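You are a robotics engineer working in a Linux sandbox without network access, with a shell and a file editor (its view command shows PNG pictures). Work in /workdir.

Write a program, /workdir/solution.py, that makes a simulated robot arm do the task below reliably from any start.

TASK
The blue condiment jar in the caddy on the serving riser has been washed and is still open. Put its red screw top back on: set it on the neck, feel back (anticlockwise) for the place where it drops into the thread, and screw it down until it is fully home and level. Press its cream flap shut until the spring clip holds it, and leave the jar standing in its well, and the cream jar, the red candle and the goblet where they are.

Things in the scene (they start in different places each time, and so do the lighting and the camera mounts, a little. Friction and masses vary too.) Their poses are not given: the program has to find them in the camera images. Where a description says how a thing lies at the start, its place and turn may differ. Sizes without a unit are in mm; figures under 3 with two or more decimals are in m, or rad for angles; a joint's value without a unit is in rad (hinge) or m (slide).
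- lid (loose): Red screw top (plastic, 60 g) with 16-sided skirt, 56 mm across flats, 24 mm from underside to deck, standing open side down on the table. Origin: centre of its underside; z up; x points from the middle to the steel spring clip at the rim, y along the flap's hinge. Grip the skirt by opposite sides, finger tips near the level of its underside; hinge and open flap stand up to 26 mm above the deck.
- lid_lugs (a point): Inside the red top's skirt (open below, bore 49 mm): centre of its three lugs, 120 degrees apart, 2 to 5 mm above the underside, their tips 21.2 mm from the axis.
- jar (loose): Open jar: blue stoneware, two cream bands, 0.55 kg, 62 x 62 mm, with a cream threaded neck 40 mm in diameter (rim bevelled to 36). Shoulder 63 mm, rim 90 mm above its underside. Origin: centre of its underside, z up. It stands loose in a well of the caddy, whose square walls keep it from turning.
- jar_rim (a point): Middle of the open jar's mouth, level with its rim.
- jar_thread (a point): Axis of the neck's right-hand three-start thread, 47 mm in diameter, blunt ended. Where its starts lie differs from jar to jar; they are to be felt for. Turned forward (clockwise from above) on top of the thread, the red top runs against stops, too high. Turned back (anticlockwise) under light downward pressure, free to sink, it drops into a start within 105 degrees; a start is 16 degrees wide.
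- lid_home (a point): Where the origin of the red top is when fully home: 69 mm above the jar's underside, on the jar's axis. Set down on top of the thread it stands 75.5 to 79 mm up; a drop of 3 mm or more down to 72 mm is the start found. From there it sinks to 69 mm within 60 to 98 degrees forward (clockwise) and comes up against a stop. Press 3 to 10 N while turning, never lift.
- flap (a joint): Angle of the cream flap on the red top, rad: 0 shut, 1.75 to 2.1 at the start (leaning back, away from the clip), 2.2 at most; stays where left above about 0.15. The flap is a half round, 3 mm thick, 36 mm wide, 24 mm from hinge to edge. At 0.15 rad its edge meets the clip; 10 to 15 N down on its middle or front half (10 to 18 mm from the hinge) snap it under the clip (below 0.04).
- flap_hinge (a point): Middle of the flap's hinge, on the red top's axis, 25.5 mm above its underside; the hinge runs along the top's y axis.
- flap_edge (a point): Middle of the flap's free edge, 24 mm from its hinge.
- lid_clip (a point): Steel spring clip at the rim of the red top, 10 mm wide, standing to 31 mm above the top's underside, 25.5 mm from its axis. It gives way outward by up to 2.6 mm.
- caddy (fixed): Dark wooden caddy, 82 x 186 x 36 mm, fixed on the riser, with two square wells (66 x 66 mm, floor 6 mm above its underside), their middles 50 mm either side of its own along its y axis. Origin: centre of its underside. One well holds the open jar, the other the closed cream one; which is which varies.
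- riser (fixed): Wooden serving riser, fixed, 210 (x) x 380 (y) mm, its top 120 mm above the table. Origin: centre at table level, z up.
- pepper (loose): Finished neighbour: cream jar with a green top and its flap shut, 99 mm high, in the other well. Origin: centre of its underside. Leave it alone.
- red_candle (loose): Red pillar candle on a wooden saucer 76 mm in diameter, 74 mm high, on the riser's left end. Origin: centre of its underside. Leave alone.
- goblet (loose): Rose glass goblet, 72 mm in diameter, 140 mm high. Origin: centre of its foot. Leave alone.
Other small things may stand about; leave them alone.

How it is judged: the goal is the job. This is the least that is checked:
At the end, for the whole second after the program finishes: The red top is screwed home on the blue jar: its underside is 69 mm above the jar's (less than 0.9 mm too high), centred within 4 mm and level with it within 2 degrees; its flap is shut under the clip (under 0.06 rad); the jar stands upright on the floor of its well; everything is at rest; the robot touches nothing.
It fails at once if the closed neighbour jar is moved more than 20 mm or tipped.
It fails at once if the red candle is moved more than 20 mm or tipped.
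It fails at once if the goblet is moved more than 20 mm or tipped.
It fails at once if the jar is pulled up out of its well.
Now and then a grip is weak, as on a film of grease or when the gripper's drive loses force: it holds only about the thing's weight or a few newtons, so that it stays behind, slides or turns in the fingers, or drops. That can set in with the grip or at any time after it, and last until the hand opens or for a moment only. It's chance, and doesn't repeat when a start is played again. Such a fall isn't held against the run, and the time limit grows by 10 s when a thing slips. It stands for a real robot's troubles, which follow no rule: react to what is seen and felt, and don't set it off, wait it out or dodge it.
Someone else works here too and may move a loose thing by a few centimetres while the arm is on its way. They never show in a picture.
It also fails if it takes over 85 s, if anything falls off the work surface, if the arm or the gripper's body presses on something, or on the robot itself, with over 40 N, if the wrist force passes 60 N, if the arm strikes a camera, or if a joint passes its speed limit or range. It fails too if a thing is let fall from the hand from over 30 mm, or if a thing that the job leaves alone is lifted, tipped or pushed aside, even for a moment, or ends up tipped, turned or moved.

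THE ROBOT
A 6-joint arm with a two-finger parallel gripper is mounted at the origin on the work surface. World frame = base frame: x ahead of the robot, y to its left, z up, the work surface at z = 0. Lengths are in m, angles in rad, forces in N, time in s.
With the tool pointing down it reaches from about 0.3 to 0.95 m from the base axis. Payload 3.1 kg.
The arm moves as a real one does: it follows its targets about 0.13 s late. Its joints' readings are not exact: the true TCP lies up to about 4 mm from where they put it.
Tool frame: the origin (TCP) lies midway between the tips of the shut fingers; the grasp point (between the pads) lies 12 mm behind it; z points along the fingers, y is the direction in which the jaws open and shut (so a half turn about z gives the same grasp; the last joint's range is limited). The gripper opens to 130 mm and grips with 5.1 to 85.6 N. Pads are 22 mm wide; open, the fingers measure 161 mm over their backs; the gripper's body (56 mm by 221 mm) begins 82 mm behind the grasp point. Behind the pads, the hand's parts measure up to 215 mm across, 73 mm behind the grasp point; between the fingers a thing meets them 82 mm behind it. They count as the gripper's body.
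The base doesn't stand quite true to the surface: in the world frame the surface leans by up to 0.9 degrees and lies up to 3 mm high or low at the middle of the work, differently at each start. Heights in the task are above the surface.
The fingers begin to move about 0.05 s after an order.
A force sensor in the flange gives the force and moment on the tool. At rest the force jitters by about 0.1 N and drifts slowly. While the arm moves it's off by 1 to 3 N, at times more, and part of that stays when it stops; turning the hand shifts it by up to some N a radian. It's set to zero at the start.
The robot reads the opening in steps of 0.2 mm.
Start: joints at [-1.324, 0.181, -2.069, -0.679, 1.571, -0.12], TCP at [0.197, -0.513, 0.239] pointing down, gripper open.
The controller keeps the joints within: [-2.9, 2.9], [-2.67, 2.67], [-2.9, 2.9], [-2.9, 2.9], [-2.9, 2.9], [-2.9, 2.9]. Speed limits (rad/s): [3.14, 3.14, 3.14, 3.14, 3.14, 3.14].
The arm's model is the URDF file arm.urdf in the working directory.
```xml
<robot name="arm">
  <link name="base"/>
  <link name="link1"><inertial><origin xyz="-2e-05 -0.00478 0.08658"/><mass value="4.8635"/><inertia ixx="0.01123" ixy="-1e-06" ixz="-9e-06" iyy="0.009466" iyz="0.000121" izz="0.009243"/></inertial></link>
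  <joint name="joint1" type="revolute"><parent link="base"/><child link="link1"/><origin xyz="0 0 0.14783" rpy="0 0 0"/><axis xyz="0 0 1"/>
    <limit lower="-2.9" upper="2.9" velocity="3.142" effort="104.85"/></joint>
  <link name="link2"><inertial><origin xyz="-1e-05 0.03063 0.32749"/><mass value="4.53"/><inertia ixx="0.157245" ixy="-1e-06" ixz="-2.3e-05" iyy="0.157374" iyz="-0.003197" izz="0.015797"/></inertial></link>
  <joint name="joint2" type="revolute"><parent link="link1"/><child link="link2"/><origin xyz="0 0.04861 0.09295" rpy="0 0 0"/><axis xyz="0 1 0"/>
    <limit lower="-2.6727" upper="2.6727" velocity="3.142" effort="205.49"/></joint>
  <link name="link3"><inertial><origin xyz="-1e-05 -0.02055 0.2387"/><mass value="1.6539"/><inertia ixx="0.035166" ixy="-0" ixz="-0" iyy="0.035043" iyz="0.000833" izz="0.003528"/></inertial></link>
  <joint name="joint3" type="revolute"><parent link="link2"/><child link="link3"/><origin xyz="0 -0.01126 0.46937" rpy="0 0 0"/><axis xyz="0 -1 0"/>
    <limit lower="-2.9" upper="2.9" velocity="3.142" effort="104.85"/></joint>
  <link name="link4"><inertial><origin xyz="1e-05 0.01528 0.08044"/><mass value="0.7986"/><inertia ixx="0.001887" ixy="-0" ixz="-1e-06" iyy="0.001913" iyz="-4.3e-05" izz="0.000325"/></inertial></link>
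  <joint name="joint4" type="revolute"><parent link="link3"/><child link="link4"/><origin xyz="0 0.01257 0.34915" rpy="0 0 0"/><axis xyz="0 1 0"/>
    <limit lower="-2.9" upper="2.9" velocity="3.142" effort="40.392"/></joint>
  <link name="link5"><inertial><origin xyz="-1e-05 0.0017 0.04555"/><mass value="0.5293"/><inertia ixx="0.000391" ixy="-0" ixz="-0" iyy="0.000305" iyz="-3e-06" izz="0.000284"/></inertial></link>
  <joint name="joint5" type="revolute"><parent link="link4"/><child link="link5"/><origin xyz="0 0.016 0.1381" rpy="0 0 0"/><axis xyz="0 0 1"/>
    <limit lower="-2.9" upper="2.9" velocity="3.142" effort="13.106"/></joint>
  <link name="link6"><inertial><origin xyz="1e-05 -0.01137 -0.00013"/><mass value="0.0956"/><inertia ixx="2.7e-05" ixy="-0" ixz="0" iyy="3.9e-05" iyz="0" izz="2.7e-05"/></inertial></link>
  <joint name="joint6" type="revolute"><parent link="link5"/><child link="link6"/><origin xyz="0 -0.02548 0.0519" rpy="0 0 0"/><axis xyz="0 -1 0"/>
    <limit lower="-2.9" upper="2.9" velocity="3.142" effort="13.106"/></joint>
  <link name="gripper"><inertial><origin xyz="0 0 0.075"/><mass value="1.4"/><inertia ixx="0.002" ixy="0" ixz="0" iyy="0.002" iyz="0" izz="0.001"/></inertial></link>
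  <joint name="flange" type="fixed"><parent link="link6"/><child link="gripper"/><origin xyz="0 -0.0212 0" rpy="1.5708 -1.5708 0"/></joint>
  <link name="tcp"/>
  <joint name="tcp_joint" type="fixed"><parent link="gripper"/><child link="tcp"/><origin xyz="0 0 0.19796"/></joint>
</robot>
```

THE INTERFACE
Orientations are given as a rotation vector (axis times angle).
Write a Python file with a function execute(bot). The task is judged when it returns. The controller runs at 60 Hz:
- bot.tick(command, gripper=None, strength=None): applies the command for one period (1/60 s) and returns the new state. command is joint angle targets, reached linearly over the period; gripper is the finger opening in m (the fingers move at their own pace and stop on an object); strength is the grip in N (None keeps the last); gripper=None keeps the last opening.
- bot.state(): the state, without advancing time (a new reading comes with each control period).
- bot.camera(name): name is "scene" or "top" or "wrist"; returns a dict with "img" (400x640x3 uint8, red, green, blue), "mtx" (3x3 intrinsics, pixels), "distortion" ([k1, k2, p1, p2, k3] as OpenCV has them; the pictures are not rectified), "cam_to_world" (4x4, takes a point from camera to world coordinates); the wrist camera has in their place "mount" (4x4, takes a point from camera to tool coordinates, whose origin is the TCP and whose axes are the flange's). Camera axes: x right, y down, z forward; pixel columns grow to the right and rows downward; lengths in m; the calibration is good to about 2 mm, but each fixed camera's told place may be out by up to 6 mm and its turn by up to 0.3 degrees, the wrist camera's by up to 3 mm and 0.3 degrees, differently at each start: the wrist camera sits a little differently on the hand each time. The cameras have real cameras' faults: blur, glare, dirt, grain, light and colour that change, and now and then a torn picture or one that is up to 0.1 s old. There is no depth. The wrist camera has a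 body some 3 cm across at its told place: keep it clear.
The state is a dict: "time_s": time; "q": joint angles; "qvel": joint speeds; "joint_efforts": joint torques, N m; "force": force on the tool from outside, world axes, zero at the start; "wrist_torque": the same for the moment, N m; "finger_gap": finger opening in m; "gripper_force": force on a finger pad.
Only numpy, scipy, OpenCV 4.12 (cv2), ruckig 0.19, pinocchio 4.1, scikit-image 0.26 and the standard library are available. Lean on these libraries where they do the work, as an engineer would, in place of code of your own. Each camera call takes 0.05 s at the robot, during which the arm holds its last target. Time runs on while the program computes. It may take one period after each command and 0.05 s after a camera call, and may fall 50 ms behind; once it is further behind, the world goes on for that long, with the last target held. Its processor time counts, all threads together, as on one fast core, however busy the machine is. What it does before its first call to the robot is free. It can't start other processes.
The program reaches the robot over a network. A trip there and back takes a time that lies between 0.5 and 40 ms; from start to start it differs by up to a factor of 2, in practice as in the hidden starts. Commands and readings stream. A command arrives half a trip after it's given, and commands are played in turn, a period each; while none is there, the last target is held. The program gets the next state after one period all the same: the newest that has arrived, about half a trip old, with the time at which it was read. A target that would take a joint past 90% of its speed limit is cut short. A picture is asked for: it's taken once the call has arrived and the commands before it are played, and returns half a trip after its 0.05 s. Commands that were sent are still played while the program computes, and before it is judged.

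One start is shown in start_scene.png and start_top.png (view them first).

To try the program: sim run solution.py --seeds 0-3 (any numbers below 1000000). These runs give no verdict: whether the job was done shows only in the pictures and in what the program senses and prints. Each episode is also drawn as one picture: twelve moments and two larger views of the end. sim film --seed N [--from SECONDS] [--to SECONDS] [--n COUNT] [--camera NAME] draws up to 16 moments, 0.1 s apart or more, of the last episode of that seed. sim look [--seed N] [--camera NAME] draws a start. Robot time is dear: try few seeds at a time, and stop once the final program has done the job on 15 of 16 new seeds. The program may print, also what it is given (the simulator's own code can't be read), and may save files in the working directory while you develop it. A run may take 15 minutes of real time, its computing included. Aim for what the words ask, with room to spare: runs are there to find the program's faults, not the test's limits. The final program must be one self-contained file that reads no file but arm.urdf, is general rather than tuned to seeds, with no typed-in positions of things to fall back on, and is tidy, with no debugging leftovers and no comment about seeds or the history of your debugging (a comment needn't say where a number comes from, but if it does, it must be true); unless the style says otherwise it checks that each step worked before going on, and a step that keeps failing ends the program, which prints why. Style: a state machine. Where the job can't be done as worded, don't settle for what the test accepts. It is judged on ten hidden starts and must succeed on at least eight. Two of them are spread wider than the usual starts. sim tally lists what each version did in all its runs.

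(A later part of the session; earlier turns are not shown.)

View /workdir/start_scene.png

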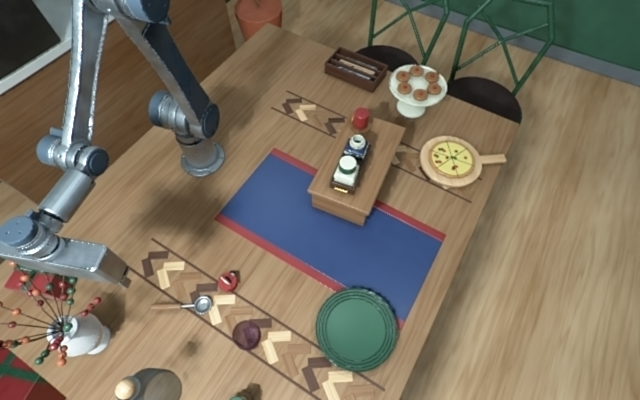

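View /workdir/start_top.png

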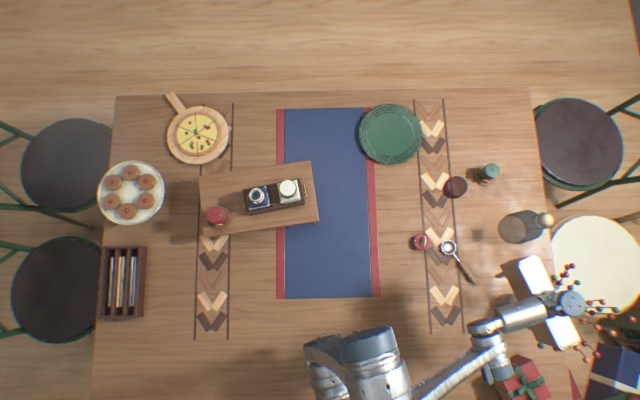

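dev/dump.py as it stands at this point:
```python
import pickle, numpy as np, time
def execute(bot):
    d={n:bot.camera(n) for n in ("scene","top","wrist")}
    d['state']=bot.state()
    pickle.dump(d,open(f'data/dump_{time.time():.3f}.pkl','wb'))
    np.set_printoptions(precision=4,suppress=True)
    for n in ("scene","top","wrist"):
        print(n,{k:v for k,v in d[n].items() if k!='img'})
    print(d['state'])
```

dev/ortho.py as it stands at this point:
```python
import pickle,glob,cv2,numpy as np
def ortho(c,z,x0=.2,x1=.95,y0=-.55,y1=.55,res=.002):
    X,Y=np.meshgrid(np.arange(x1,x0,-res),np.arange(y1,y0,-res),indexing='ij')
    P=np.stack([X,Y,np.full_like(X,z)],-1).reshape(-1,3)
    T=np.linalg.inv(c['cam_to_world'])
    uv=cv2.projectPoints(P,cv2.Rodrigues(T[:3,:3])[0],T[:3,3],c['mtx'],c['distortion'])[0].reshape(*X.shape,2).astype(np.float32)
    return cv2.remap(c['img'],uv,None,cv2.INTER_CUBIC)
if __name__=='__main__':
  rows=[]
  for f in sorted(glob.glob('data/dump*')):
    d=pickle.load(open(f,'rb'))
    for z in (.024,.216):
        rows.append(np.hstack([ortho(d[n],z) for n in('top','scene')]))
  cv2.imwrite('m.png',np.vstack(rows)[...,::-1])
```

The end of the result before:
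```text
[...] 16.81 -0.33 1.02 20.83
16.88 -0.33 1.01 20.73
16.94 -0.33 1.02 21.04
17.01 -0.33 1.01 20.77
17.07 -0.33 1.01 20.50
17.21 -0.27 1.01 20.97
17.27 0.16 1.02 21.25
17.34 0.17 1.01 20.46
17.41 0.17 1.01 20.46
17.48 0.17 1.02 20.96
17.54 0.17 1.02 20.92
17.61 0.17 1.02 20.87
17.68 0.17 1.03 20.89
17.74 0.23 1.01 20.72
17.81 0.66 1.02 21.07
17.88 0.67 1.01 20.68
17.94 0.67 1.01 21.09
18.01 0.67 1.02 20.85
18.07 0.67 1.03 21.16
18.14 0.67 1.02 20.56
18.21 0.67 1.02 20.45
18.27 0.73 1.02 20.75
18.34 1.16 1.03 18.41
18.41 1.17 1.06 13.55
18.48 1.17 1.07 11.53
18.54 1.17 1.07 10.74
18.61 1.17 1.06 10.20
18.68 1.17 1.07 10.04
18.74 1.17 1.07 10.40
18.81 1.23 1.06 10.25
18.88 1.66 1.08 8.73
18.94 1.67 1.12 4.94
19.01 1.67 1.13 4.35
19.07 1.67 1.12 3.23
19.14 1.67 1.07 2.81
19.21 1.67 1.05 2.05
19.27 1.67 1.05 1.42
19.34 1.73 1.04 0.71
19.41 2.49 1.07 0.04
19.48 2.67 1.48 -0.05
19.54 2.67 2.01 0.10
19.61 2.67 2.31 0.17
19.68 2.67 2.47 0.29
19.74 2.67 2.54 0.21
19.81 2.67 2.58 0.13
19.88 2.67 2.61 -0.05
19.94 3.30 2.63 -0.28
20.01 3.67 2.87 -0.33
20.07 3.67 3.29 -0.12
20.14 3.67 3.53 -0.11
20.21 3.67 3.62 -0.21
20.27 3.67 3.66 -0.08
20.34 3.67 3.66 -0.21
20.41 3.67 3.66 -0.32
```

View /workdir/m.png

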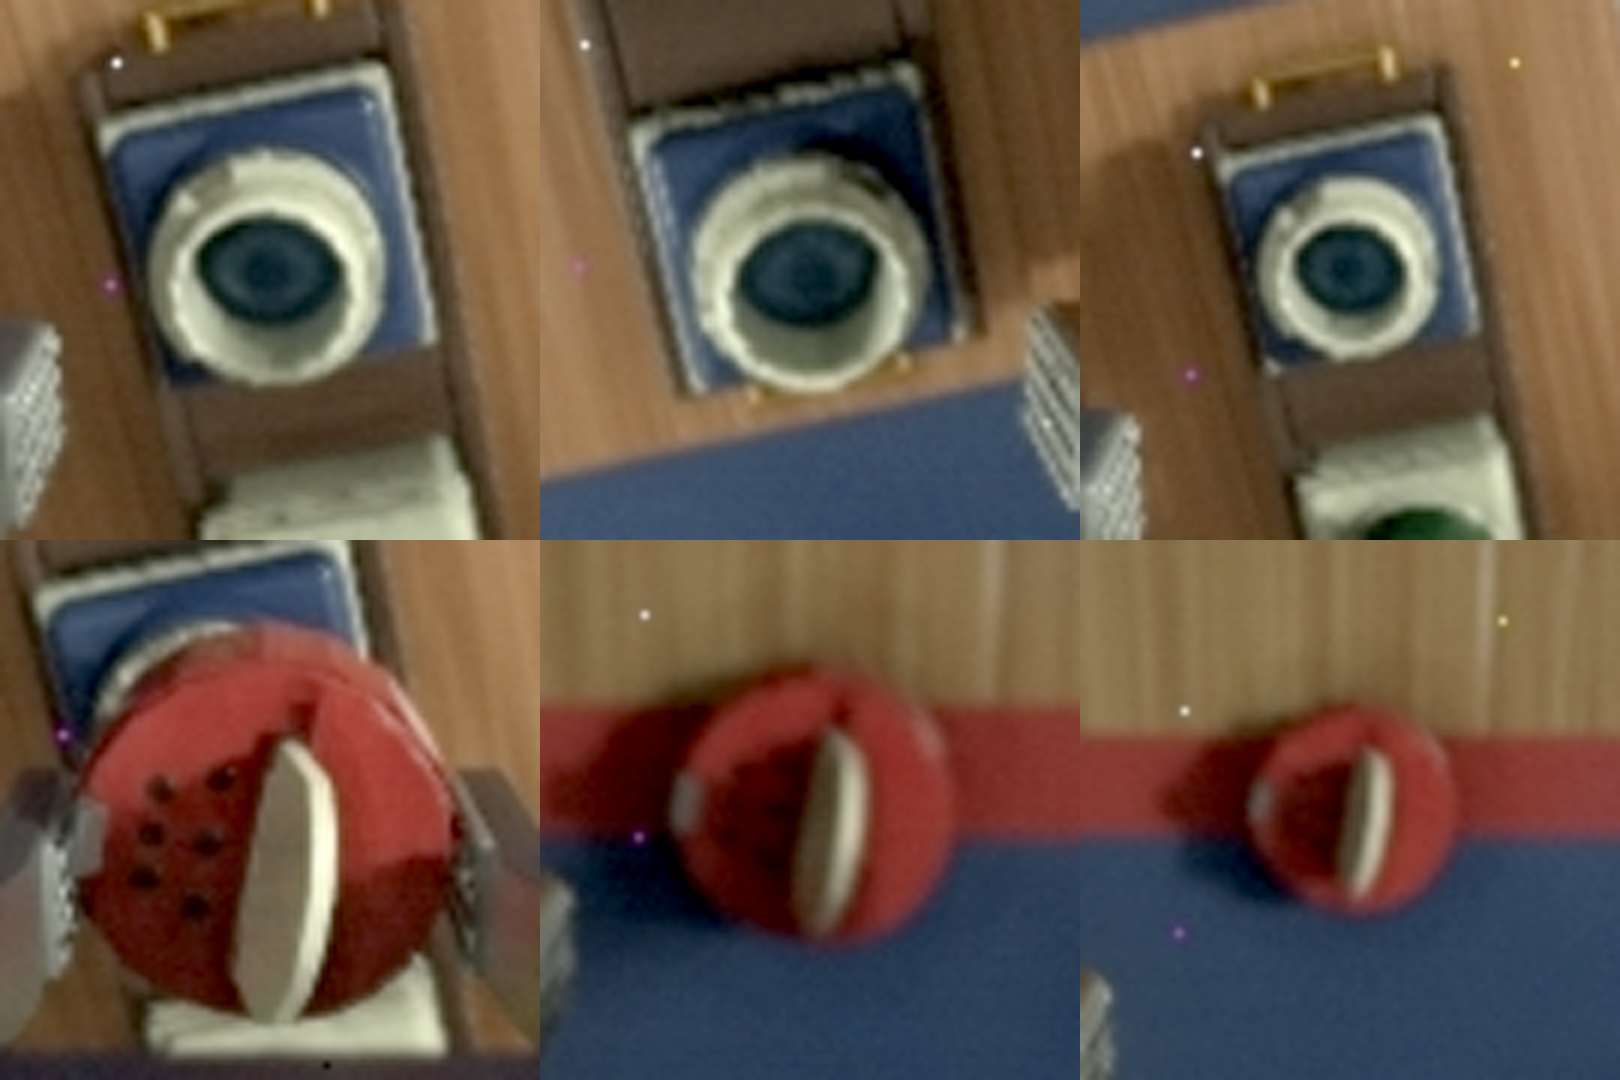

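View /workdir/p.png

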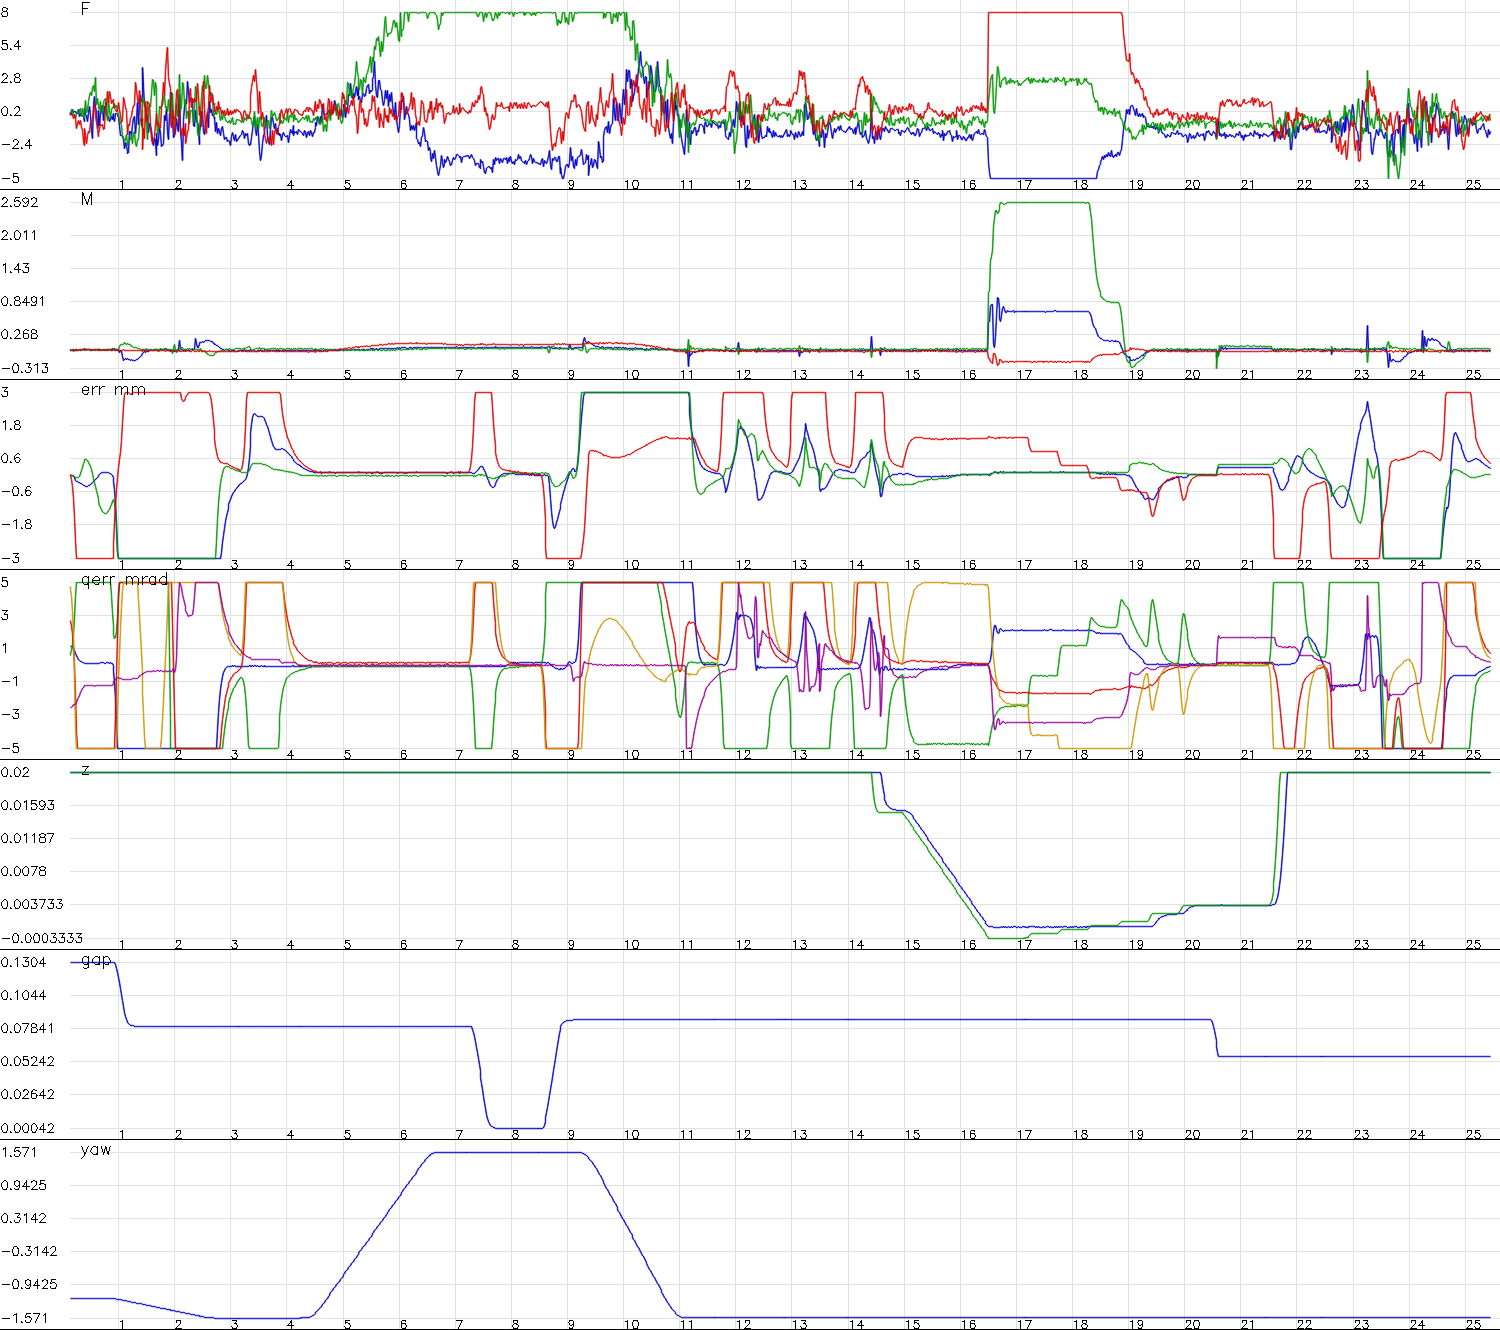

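```bash
cd /workdir; cat > dev/dump.py <<'E'
import pickle, numpy as np, time
def execute(bot):
    d={n:bot.camera(n) for n in ("scene","top")}
    f=f'data/dump_{time.time():.4f}.pkl'
    pickle.dump(d,open(f,'wb')); print(f)
E
mv data/dump_1799216896.793.pkl data/start_001.pkl; mv data/dump_1799216897.145.pkl data/start_000.pkl
sim run dev/dump.py --seeds 2-29 > o.txt; python3 - <<'E'
import re,os
t=open('/workdir/o.txt').read()
for s,f in re.findall(r'seed (\d+): ran.*?(data/dump_\S+)',t,re.S): os.rename('/workdir/'+f,f'/workdir/data/start_{int(s):03d}.pkl')
E
ls data; cat > dev/a2.py <<'E'
from ortho import *
ims=[]
for f in sorted(glob.glob('data/start*')):
    d=pickle.load(open(f,'rb'))
    ims.append(ortho(d['scene'],.12,x0=.3,x1=.85,y0=-.55,y1=.45,res=.003))
cv2.imwrite('m.png',np.vstack([np.hstack(ims[i:i+5]) for i in range(0,30,5)])[...,::-1])
E
python3 dev/a2.py
```

View /workdir/m.png

```text
e1_1.pkl
start_000.pkl
start_001.pkl
start_002.pkl
start_003.pkl
start_004.pkl
start_005.pkl
start_006.pkl
start_007.pkl
start_008.pkl
start_009.pkl
start_010.pkl
start_011.pkl
start_012.pkl
start_013.pkl
start_014.pkl
start_015.pkl
start_016.pkl
start_017.pkl
start_018.pkl
start_019.pkl
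start_020.pkl
start_021.pkl
start_022.pkl
start_023.pkl
start_024.pkl
start_025.pkl
start_026.pkl
start_027.pkl
start_028.pkl
start_029.pkl
```

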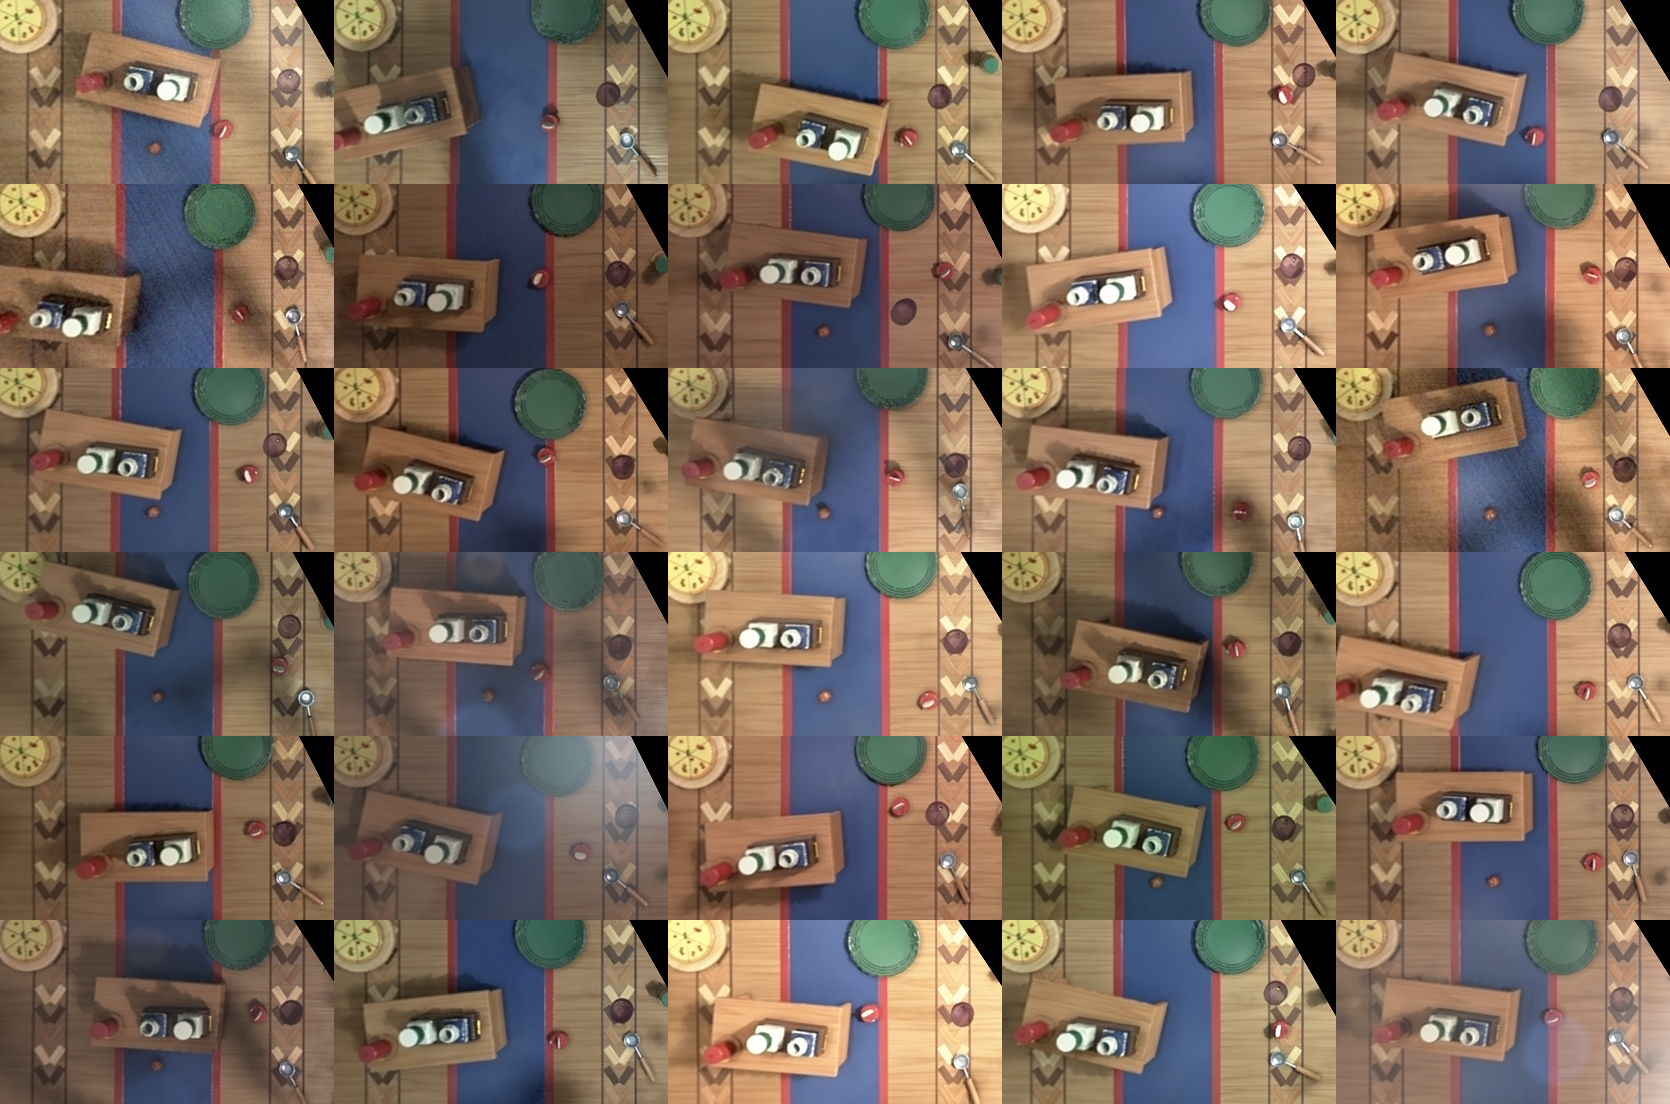

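```bash
cd /workdir; cat > dev/p1.py <<'E'
from dataclasses import dataclass
import cv2, numpy as np
from scipy import ndimage, optimize
from skimage.feature import peak_local_max
cv2.setNumThreads(1)
RISER_TOP=.12; RISER_HALF=np.array([.105,.19]); RIM=.216; DECK=.024; LID_R=.028

def unit(angle):
    return np.stack([np.cos(angle), np.sin(angle)], axis=-1)

def turn2(angle):
    return np.array([unit(angle), unit(angle + np.pi / 2)]).T

class Grid:
    """Square cells on a level plane; rows run along x and columns along y."""

    def __init__(self, centre, half, step):
        self.step = step
        self.shape = tuple(2 * np.round(np.broadcast_to(half, 2) / step).astype(int) + 1)
        self.corner = np.asarray(centre[:2]) - step * (np.array(self.shape) - 1) / 2

    def point(self, cell):
        return self.corner + self.step * np.asarray(cell)

    def points(self):
        return self.point(np.moveaxis(np.indices(self.shape), 0, -1))

    def sample(self, layer, points):
        cells = ((points - self.corner) / self.step).astype(np.float32)
        flat = cells.reshape(-1, cells.shape[-2], 2)
        values = cv2.remap(layer, flat[..., 1], flat[..., 0], cv2.INTER_LINEAR, borderMode=cv2.BORDER_REPLICATE)
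        return values.reshape(cells.shape[:-1] + layer.shape[2:])

    def blur(self, layer, sigma):
        return cv2.GaussianBlur(layer, (0, 0), sigma / self.step)

    def ring(self, layer, radius, count=16):
        """The layer as it is `radius` away from each cell, in `count` directions."""
        offsets = np.round(unit(np.arange(count) * 2 * np.pi / count) * radius / self.step).astype(int)
        pad = np.abs(offsets).max()
        padded = np.pad(layer, pad, mode="edge")
        rows, cols = self.shape
        return np.stack([padded[i:i + rows, j:j + cols] for i, j in offsets + pad], axis=-1)

class View:
    """A picture and the pose of the camera that took it."""

    def __init__(self, frame, pose):
        self.image, self.matrix, self.distortion = frame["img"], np.asarray(frame["mtx"]), np.asarray(frame["distortion"])
        self.pose = np.asarray(pose)

    def plan(self, grid, height):
        """Log colours of the picture, laid out on the plane at this height."""
        axes = np.array([[0, grid.step, grid.corner[0]], [grid.step, 0, grid.corner[1]], [0, 0, height]])
        axes[:, 2] -= self.pose[:3, 3]
        to_cell = np.linalg.inv(self.pose[:3, :3].T @ axes)
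        maps = cv2.initUndistortRectifyMap(self.matrix, self.distortion, None, to_cell, grid.shape[::-1], cv2.CV_32FC1)
        flat = cv2.remap(self.image, *maps, cv2.INTER_LINEAR, borderMode=cv2.BORDER_REPLICATE)
        return np.log(flat.astype(np.float32) + 12)

RED=np.float32([1,-1,0]); ROSE=np.float32([1,-2,1]); LIGHT=np.float32([.5,.5,0])

def all_round(contrast):
    """Mean contrast of the weaker three quarters of the directions."""
    return np.sort(contrast, axis=-1)[..., :contrast.shape[-1] * 3 // 4].mean(axis=-1)

def agreed(scores):
    """Score that both fixed cameras support, allowing for their errors of calibration."""
    spread = [cv2.dilate(np.maximum(s, 0), np.ones((5, 5))) for s in scores]
    return cv2.GaussianBlur(np.sqrt(spread[0] * spread[1]), (0, 0), 1.5)

def peaks(grid, score, count):
    cells = peak_local_max(score, min_distance=round(0.03 / grid.step), num_peaks=count, exclude_border=False)
    return [(grid.point(cell), score[tuple(cell)]) for cell in cells]

TABLE = Grid((0.6, 0.0), (0.35, 0.6), 0.004)

def disc_score(views, height, colour, inner, outer):
    scores = []
    for view in views:
        layer = TABLE.blur(view.plan(TABLE, height) @ colour, 0.004)
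        scores.append(all_round(TABLE.ring(layer, inner) - TABLE.ring(layer, outer)))
    return agreed(scores)

def survey_jar(views):
    mouths, tops = [], []
    for view in views:
        light = TABLE.blur(view.plan(TABLE, RIM) @ LIGHT, 0.002)
        neck = TABLE.ring(light, 0.019)
        mouths.append(np.minimum(all_round(neck - light[..., None]), (neck - TABLE.ring(light, 0.031)).mean(axis=-1)))
        solid = np.minimum(light[..., None], TABLE.ring(light, 0.016))
        tops.append((solid - TABLE.ring(light, 0.044)).mean(axis=-1))
    beside = TABLE.ring(agreed(tops), 0.1, 72)
    score = agreed(mouths) * beside.max(axis=-1)
    out=[]
    for p,s in peaks(TABLE,score,2):
        c=np.round((p-TABLE.corner)/TABLE.step).astype(int)
        out.append((p,s,beside[c[0],c[1]].argmax()*2*np.pi/72))
    return out

def survey_riser(views, caddy, along):
    """Centre and heading of the riser's top: the rectangle round the caddy with the sharpest edges."""
    grid = Grid(caddy, 0.36, 0.004)
    plans = [grid.blur(view.plan(grid, RISER_TOP), 0.003) for view in views]
    span = np.arange(-80, 81) * grid.step
    lattice = np.stack(np.meshgrid(span, span, indexing="ij"), axis=-1)
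    half = np.round(RISER_HALF / grid.step).astype(int)
    on_top = (np.abs(lattice) <= RISER_HALF - (0.041, 0.093)).all(axis=-1)
    best = (-np.inf,)
    for heading in along - np.pi / 2 + np.radians(np.arange(-16, 17, 2)):
        turned = [grid.sample(plan, caddy + lattice @ turn2(heading).T) for plan in plans]
        score = 0
        for axis in (0, 1):
            size = [2 * half[1], 1] if axis == 0 else [1, 2 * half[0]]
            lines = 1
            for layer in turned:
                slope = np.abs(np.gradient(layer, axis=axis)).sum(axis=-1)
                lines = lines * cv2.dilate(cv2.blur(np.minimum(slope, 0.15), size), np.ones((3, 3)))
            score = score + np.sqrt(np.roll(lines, half[axis], axis)) + np.sqrt(np.roll(lines, -half[axis], axis))
        score = np.where(on_top, score, 0)
        if score.max() > best[0]:
            best = score.max(), caddy + turn2(heading) @ lattice.reshape(-1, 2)[score.argmax()], heading
    return best[1:]
E
cat > dev/a3.py <<'E'
from p1 import *
import glob,pickle,time
ims=[]
G=Grid((.57,-.05),(.27,.5),.003)
for f in sorted(glob.glob('data/start*')):
    d=pickle.load(open(f,'rb')); V=[View(d[n],d[n]['cam_to_world']) for n in('top','scene')]
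    t0=time.process_time()
    J=survey_jar(V); t1=time.process_time()
    rc,rh=survey_riser(V,J[0][0]+.05*unit(J[0][2]),J[0][2]); t2=time.process_time()
    off=np.abs((TABLE.points()-rc)@turn2(rh))-RISER_HALF; free=off.max(-1)>0.0
    L=peaks(TABLE,disc_score(V,.02,RED,.019,.038)*free,3)
    far=np.linalg.norm(TABLE.points()-L[0][0],axis=-1)>.06
    Gb=peaks(TABLE,disc_score(V,.115,ROSE,.022,.046)*free*far,3); t3=time.process_time()
    print(f[-7:-4],'jar',[round(float(j[1]),3) for j in J],'lid',[round(float(j[1]),2) for j in L],'gob',[round(float(j[1]),2) for j in Gb],'pos',J[0][0].round(3),L[0][0].round(3),'lid-gob %.3f'%np.linalg.norm(L[0][0]-Gb[0][0]),'lid-riser %.3f'%np.linalg.norm(np.maximum(np.abs((L[0][0]-rc)@turn2(rh))-RISER_HALF,0)),'t %.2f %.2f %.2f'%(t1-t0,t2-t1,t3-t2))
    im=np.ascontiguousarray((np.exp(V[0].plan(G,.12))-12).clip(0,255).astype(np.uint8))
    px=lambda p:tuple(int(v) for v in ((p-G.corner)/G.step)[::-1])
    cv2.circle(im,px(J[0][0]),4,(255,0,255),1);cv2.circle(im,px(L[0][0]),12,(0,255,0),1);cv2.circle(im,px(Gb[0][0]),15,(0,255,255),1)
    cv2.polylines(im,[np.array([px(rc+turn2(rh)@(RISER_HALF*s)) for s in((1,1),(1,-1),(-1,-1),(-1,1))])],True,(255,255,0))
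    ims.append(im[::-1,::-1])
cv2.imwrite('m.png',np.vstack([np.hstack(ims[i:i+5]) for i in range(0,30,5)])[...,::-1])
E
python3 dev/a3.py
```

View /workdir/m.png

```text
000 jar [0.323, 0.046] lid [0.25, 0.22, 0.17] gob [0.16, 0.15, 0.08] pos [0.624 0.   ] [0.376 0.036] lid-gob 0.225 lid-riser 0.136 t 0.06 0.05 0.03
001 jar [0.208, 0.026] lid [0.23, 0.19, 0.15] gob [0.18, 0.16, 0.05] pos [0.528 0.152] [ 0.688 -0.168] lid-gob 0.232 lid-riser 0.276 t 0.03 0.05 0.03
002 jar [0.405, 0.04] lid [0.29, 0.22, 0.21] gob [0.19, 0.13, 0.1] pos [ 0.472 -0.012] [ 0.68  -0.168] lid-gob 0.228 lid-riser 0.142 t 0.03 0.05 0.03
003 jar [0.384, 0.033] lid [0.28, 0.24, 0.18] gob [0.21, 0.06, 0.06] pos [0.512 0.08 ] [ 0.696 -0.172] lid-gob 0.289 lid-riser 0.102 t 0.03 0.05 0.03
004 jar [0.343, 0.035] lid [0.38, 0.24, 0.22] gob [0.17, 0.1, 0.1] pos [ 0.536 -0.004] [ 0.408 -0.112] lid-gob 0.299 lid-riser 0.060 t 0.03 0.05 0.03
005 jar [0.455, 0.047] lid [0.25, 0.19, 0.18] gob [0.17, 0.11, 0.11] pos [0.476 0.256] [ 0.616 -0.172] lid-gob 0.233 lid-riser 0.251 t 0.03 0.05 0.03
006 jar [0.416, 0.046] lid [0.27, 0.23, 0.2] gob [0.23, 0.11, 0.1] pos [0.536 0.172] [ 0.672 -0.168] lid-gob 0.250 lid-riser 0.168 t 0.03 0.05 0.03
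007 jar [0.444, 0.044] lid [0.28, 0.26, 0.2] gob [0.18, 0.1, 0.09] pos [ 0.592 -0.028] [0.372 0.032] lid-gob 0.309 lid-riser 0.127 t 0.03 0.05 0.03
008 jar [0.339, 0.038] lid [0.27, 0.21, 0.18] gob [0.2, 0.17, 0.06] pos [0.536 0.16 ] [ 0.62  -0.172] lid-gob 0.245 lid-riser 0.169 t 0.03 0.05 0.03
009 jar [0.302, 0.028] lid [0.28, 0.25, 0.2] gob [0.24, 0.15, 0.07] pos [0.64  0.132] [ 0.696 -0.164] lid-gob 0.273 lid-riser 0.117 t 0.03 0.05 0.03
010 jar [0.368, 0.024] lid [0.27, 0.24, 0.22] gob [0.19, 0.08, 0.07] pos [0.572 0.02 ] [ 0.648 -0.164] lid-gob 0.210 lid-riser 0.098 t 0.03 0.05 0.03
011 jar [0.223, 0.03] lid [0.21, 0.17, 0.15] gob [0.18, 0.07, 0.07] pos [0.496 0.08 ] [ 0.596 -0.164] lid-gob 0.251 lid-riser 0.135 t 0.03 0.05 0.03
012 jar [0.299, 0.018] lid [0.24, 0.24, 0.19] gob [0.24, 0.12, 0.06] pos [0.544 0.088] [0.376 0.032] lid-gob 0.477 lid-riser 0.056 t 0.03 0.05 0.03
013 jar [0.324, 0.022] lid [0.25, 0.23, 0.18] gob [0.19, 0.09, 0.09] pos [0.532 0.084] [ 0.672 -0.168] lid-gob 0.278 lid-riser 0.157 t 0.03 0.05 0.03
014 jar [0.372, 0.024] lid [0.27, 0.23, 0.21] gob [0.21, 0.09, 0.06] pos [0.708 0.   ] [ 0.676 -0.164] lid-gob 0.277 lid-riser 0.080 t 0.03 0.05 0.03
015 jar [0.323, 0.038] lid [0.23, 0.22, 0.19] gob [0.19, 0.11, 0.07] pos [0.652 0.036] [ 0.612 -0.168] lid-gob 0.245 lid-riser 0.140 t 0.03 0.05 0.03
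016 jar [0.255, 0.02] lid [0.22, 0.19, 0.17] gob [0.14, 0.09, 0.08] pos [ 0.62  -0.028] [ 0.652 -0.172] lid-gob 0.257 lid-riser 0.073 t 0.03 0.05 0.03
017 jar [0.292, 0.027] lid [0.28, 0.25, 0.17] gob [0.21, 0.05, 0.05] pos [0.604 0.032] [ 0.684 -0.164] lid-gob 0.267 lid-riser 0.122 t 0.04 0.05 0.03
018 jar [0.339, 0.024] lid [0.26, 0.25, 0.23] gob [0.28, 0.15, 0.06] pos [ 0.492 -0.056] [ 0.684 -0.164] lid-gob 0.268 lid-riser 0.115 t 0.03 0.05 0.03
019 jar [0.321, 0.022] lid [0.24, 0.22, 0.2] gob [0.17, 0.09, 0.07] pos [0.436 0.16 ] [ 0.616 -0.164] lid-gob 0.232 lid-riser 0.243 t 0.03 0.05 0.03
020 jar [0.441, 0.036] lid [0.3, 0.26, 0.21] gob [0.23, 0.11, 0.08] pos [ 0.508 -0.004] [ 0.708 -0.172] lid-gob 0.275 lid-riser 0.081 t 0.03 0.05 0.03
021 jar [0.328, 0.047] lid [0.16, 0.15, 0.14] gob [0.06, 0.05, 0.04] pos [0.556 0.18 ] [ 0.636 -0.164] lid-gob 0.257 lid-riser 0.147 t 0.03 0.05 0.03
022 jar [0.439, 0.038] lid [0.25, 0.2, 0.19] gob [0.22, 0.11, 0.07] pos [0.512 0.04 ] [ 0.68  -0.168] lid-gob 0.199 lid-riser 0.141 t 0.03 0.05 0.03
023 jar [0.427, 0.04] lid [0.25, 0.24, 0.23] gob [0.2, 0.1, 0.08] pos [ 0.548 -0.044] [ 0.572 -0.236] lid-gob 0.164 lid-riser 0.105 t 0.03 0.05 0.03
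024 jar [0.344, 0.045] lid [0.28, 0.27, 0.24] gob [0.16, 0.09, 0.04] pos [0.64  0.068] [ 0.692 -0.164] lid-gob 0.252 lid-riser 0.055 t 0.03 0.05 0.03
025 jar [0.378, 0.033] lid [0.21, 0.19, 0.17] gob [0.18, 0.07, 0.06] pos [ 0.548 -0.036] [ 0.544 -0.308] lid-gob 0.115 lid-riser 0.104 t 0.03 0.05 0.03
026 jar [0.393, 0.025] lid [0.25, 0.2, 0.18] gob [0.24, 0.14, 0.07] pos [0.528 0.052] [ 0.668 -0.164] lid-gob 0.266 lid-riser 0.156 t 0.04 0.05 0.03
027 jar [0.282, 0.025] lid [0.24, 0.22, 0.19] gob [0.24, 0.1, 0.09] pos [0.496 0.016] [ 0.644 -0.168] lid-gob 0.276 lid-riser 0.110 t 0.03 0.05 0.03
028 jar [0.441, 0.042] lid [0.27, 0.2, 0.2] gob [0.19, 0.1, 0.06] pos [0.496 0.084] [ 0.664 -0.164] lid-gob 0.206 lid-riser 0.174 t 0.04 0.05 0.03
029 jar [0.288, 0.021] lid [0.22, 0.2, 0.15] gob [0.12, 0.06, 0.05] pos [0.524 0.008] [ 0.648 -0.172] lid-gob 0.231 lid-riser 0.100 t 0.03 0.05 0.03
```

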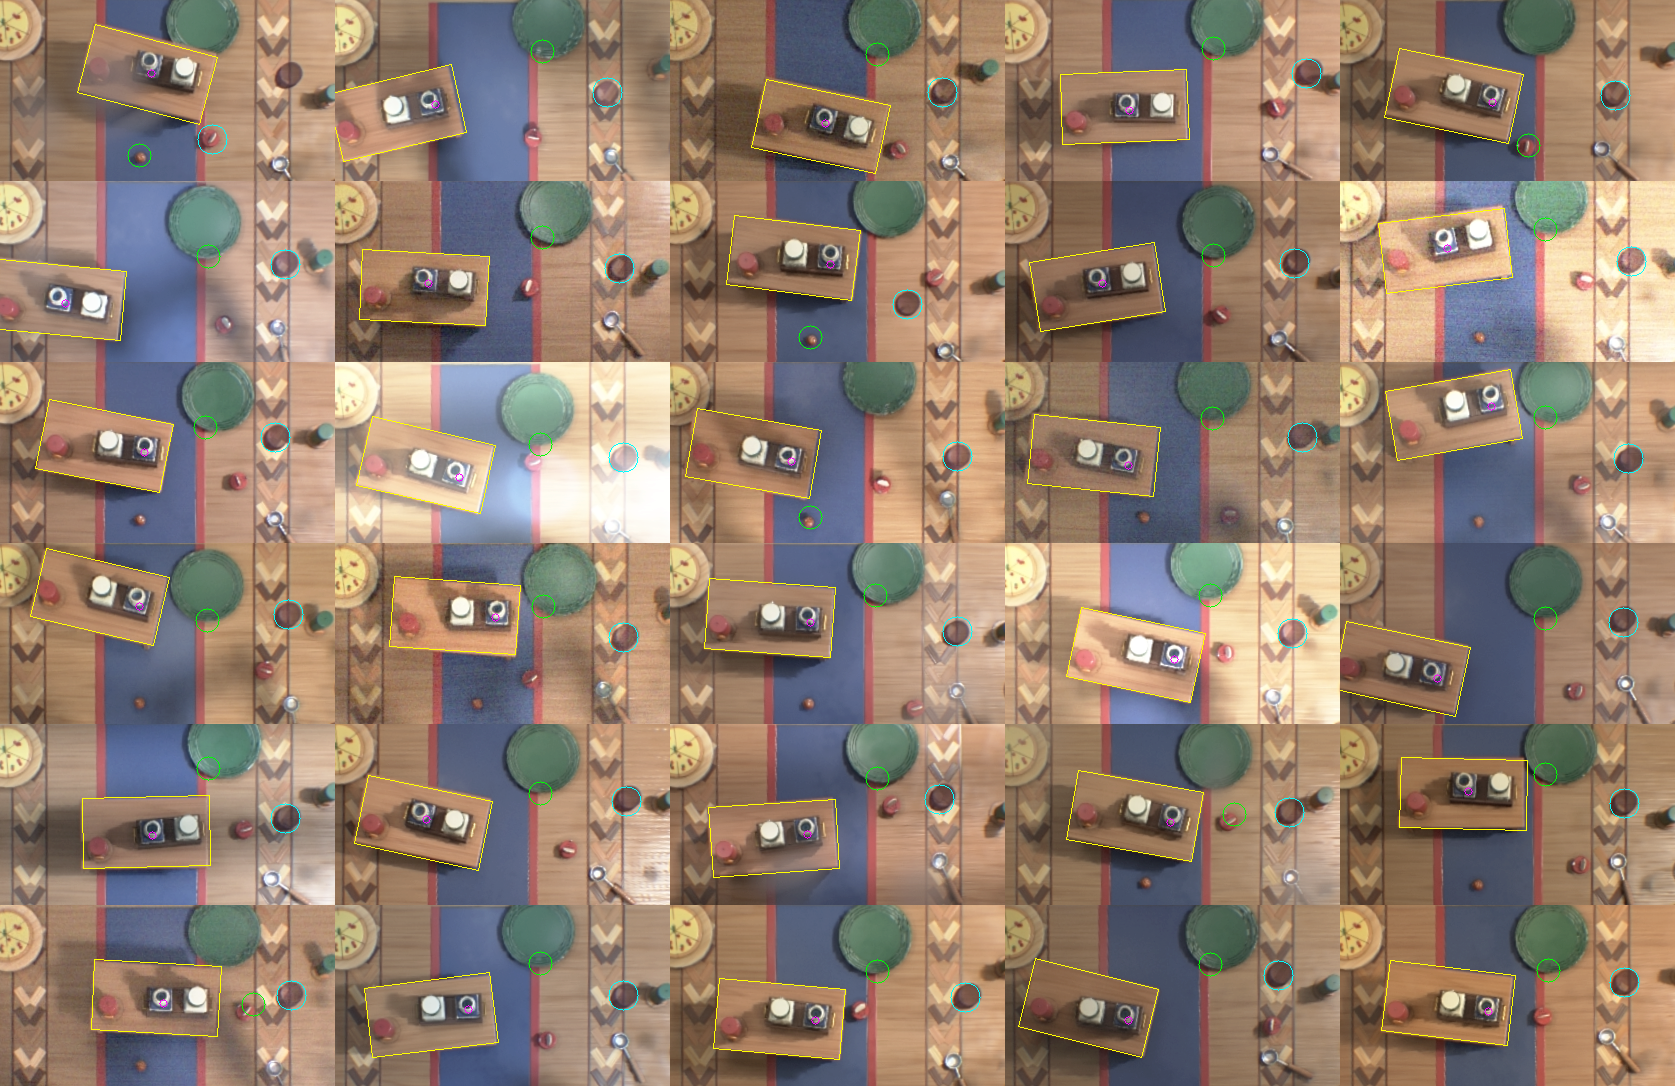

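```bash
cd /workdir; python3 - <<'E'
s=open('dev/p1.py').read()
s=s.replace("""        layer = TABLE.blur(view.plan(TABLE, height) @ colour, 0.004)
""","""        layer = TABLE.blur(view.plan(TABLE, height) @ colour, 0.003)
        layer = np.maximum(layer, np.median(layer))
""").replace("RED=np.float32([1,-1,0])","RED=np.float32([1,-1.4,.4])")
open('dev/p1.py','w').write(s)
E
sed -i 's/RED,.019,.038/RED,.021,.037/' dev/a3.py; python3 dev/a3.py | cut -c1-150
```

View /workdir/m.png

```text
000 jar [0.323, 0.046] lid [0.16, 0.13, 0.1] gob [0.15, 0.07, 0.05] pos [0.624 0.   ] [ 0.436 -0.192] lid-gob 0.279 lid-riser 0.057 t 0.06 0.05 0.03
001 jar [0.208, 0.026] lid [0.17, 0.11, 0.1] gob [0.18, 0.16, 0.04] pos [0.528 0.152] [ 0.44 -0.16] lid-gob 0.239 lid-riser 0.219 t 0.03 0.05 0.03
002 jar [0.405, 0.04] lid [0.29, 0.13, 0.12] gob [0.19, 0.13, 0.09] pos [ 0.472 -0.012] [ 0.404 -0.252] lid-gob 0.195 lid-riser 0.069 t 0.03 0.05 0.03
003 jar [0.384, 0.033] lid [0.25, 0.14, 0.11] gob [0.21, 0.06, 0.05] pos [0.512 0.08 ] [ 0.54  -0.384] lid-gob 0.108 lid-riser 0.289 t 0.03 0.05 0.03
004 jar [0.343, 0.035] lid [0.28, 0.14, 0.11] gob [0.18, 0.09, 0.06] pos [ 0.536 -0.004] [ 0.408 -0.112] lid-gob 0.297 lid-riser 0.060 t 0.03 0.05 0.0
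005 jar [0.455, 0.047] lid [0.21, 0.12, 0.11] gob [0.15, 0.1, 0.04] pos [0.476 0.256] [ 0.428 -0.24 ] lid-gob 0.232 lid-riser 0.327 t 0.03 0.05 0.03
006 jar [0.416, 0.046] lid [0.17, 0.13, 0.12] gob [0.22, 0.09, 0.07] pos [0.536 0.172] [ 0.532 -0.156] lid-gob 0.249 lid-riser 0.152 t 0.03 0.05 0.03
007 jar [0.444, 0.044] lid [0.28, 0.11, 0.1] gob [0.19, 0.07, 0.06] pos [ 0.592 -0.028] [ 0.572 -0.364] lid-gob 0.144 lid-riser 0.260 t 0.03 0.05 0.03
008 jar [0.339, 0.038] lid [0.13, 0.12, 0.12] gob [0.2, 0.17, 0.05] pos [0.536 0.16 ] [0.864 0.152] lid-gob 0.628 lid-riser 0.225 t 0.03 0.05 0.03
009 jar [0.302, 0.028] lid [0.28, 0.14, 0.11] gob [0.22, 0.08, 0.07] pos [0.64  0.132] [ 0.56  -0.304] lid-gob 0.123 lid-riser 0.240 t 0.03 0.05 0.03
010 jar [0.368, 0.024] lid [0.29, 0.12, 0.11] gob [0.17, 0.08, 0.07] pos [0.572 0.02 ] [ 0.504 -0.276] lid-gob 0.148 lid-riser 0.235 t 0.03 0.05 0.03
011 jar [0.223, 0.03] lid [0.16, 0.11, 0.1] gob [0.18, 0.07, 0.05] pos [0.496 0.08 ] [ 0.564 -0.16 ] lid-gob 0.252 lid-riser 0.135 t 0.03 0.05 0.03
012 jar [0.299, 0.018] lid [0.17, 0.12, 0.12] gob [0.24, 0.05, 0.04] pos [0.544 0.088] [ 0.496 -0.204] lid-gob 0.214 lid-riser 0.224 t 0.03 0.05 0.03
013 jar [0.324, 0.022] lid [0.22, 0.12, 0.12] gob [0.18, 0.08, 0.06] pos [0.532 0.084] [ 0.388 -0.24 ] lid-gob 0.303 lid-riser 0.254 t 0.03 0.05 0.03
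014 jar [0.372, 0.024] lid [0.22, 0.15, 0.12] gob [0.2, 0.08, 0.05] pos [0.708 0.   ] [ 0.484 -0.296] lid-gob 0.138 lid-riser 0.240 t 0.03 0.05 0.03
015 jar [0.323, 0.038] lid [0.21, 0.14, 0.11] gob [0.19, 0.09, 0.05] pos [0.652 0.036] [ 0.476 -0.368] lid-gob 0.158 lid-riser 0.365 t 0.03 0.05 0.03
016 jar [0.255, 0.02] lid [0.15, 0.11, 0.09] gob [0.14, 0.08, 0.07] pos [ 0.62  -0.028] [ 0.448 -0.152] lid-gob 0.283 lid-riser 0.087 t 0.03 0.05 0.03
017 jar [0.292, 0.027] lid [0.2, 0.12, 0.11] gob [0.2, 0.05, 0.04] pos [0.604 0.032] [ 0.356 -0.312] lid-gob 0.240 lid-riser 0.317 t 0.03 0.05 0.03
018 jar [0.339, 0.024] lid [0.32, 0.15, 0.14] gob [0.26, 0.07, 0.06] pos [ 0.492 -0.056] [ 0.536 -0.228] lid-gob 0.184 lid-riser 0.087 t 0.03 0.05 0.0
019 jar [0.321, 0.022] lid [0.28, 0.13, 0.1] gob [0.16, 0.08, 0.05] pos [0.436 0.16 ] [ 0.404 -0.28 ] lid-gob 0.231 lid-riser 0.361 t 0.03 0.05 0.03
020 jar [0.441, 0.036] lid [0.32, 0.13, 0.13] gob [0.23, 0.09, 0.05] pos [ 0.508 -0.004] [ 0.544 -0.304] lid-gob 0.101 lid-riser 0.129 t 0.03 0.05 0.0
021 jar [0.328, 0.047] lid [0.15, 0.1, 0.08] gob [0.05, 0.04, 0.04] pos [0.556 0.18 ] [ 0.476 -0.272] lid-gob 0.198 lid-riser 0.275 t 0.03 0.05 0.03
022 jar [0.439, 0.038] lid [0.27, 0.11, 0.1] gob [0.2, 0.07, 0.06] pos [0.512 0.04 ] [ 0.624 -0.228] lid-gob 0.128 lid-riser 0.187 t 0.03 0.05 0.03
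023 jar [0.427, 0.04] lid [0.31, 0.14, 0.12] gob [0.2, 0.08, 0.07] pos [ 0.548 -0.044] [ 0.572 -0.236] lid-gob 0.164 lid-riser 0.105 t 0.03 0.05 0.03
024 jar [0.344, 0.045] lid [0.31, 0.13, 0.12] gob [0.16, 0.09, 0.04] pos [0.64  0.068] [ 0.436 -0.3  ] lid-gob 0.196 lid-riser 0.213 t 0.03 0.05 0.03
025 jar [0.378, 0.033] lid [0.26, 0.11, 0.09] gob [0.18, 0.05, 0.04] pos [ 0.548 -0.036] [ 0.544 -0.308] lid-gob 0.115 lid-riser 0.104 t 0.03 0.05 0.0
026 jar [0.393, 0.025] lid [0.17, 0.12, 0.12] gob [0.23, 0.06, 0.05] pos [0.528 0.052] [ 0.452 -0.204] lid-gob 0.240 lid-riser 0.169 t 0.03 0.05 0.03
027 jar [0.282, 0.025] lid [0.15, 0.14, 0.11] gob [0.23, 0.09, 0.08] pos [0.496 0.016] [ 0.544 -0.16 ] lid-gob 0.273 lid-riser 0.091 t 0.04 0.05 0.03
028 jar [0.441, 0.042] lid [0.27, 0.12, 0.12] gob [0.18, 0.06, 0.05] pos [0.496 0.084] [ 0.496 -0.376] lid-gob 0.140 lid-riser 0.382 t 0.03 0.05 0.03
029 jar [0.288, 0.021] lid [0.2, 0.09, 0.09] gob [0.11, 0.05, 0.04] pos [0.524 0.008] [ 0.528 -0.172] lid-gob 0.243 lid-riser 0.110 t 0.04 0.05 0.03
```

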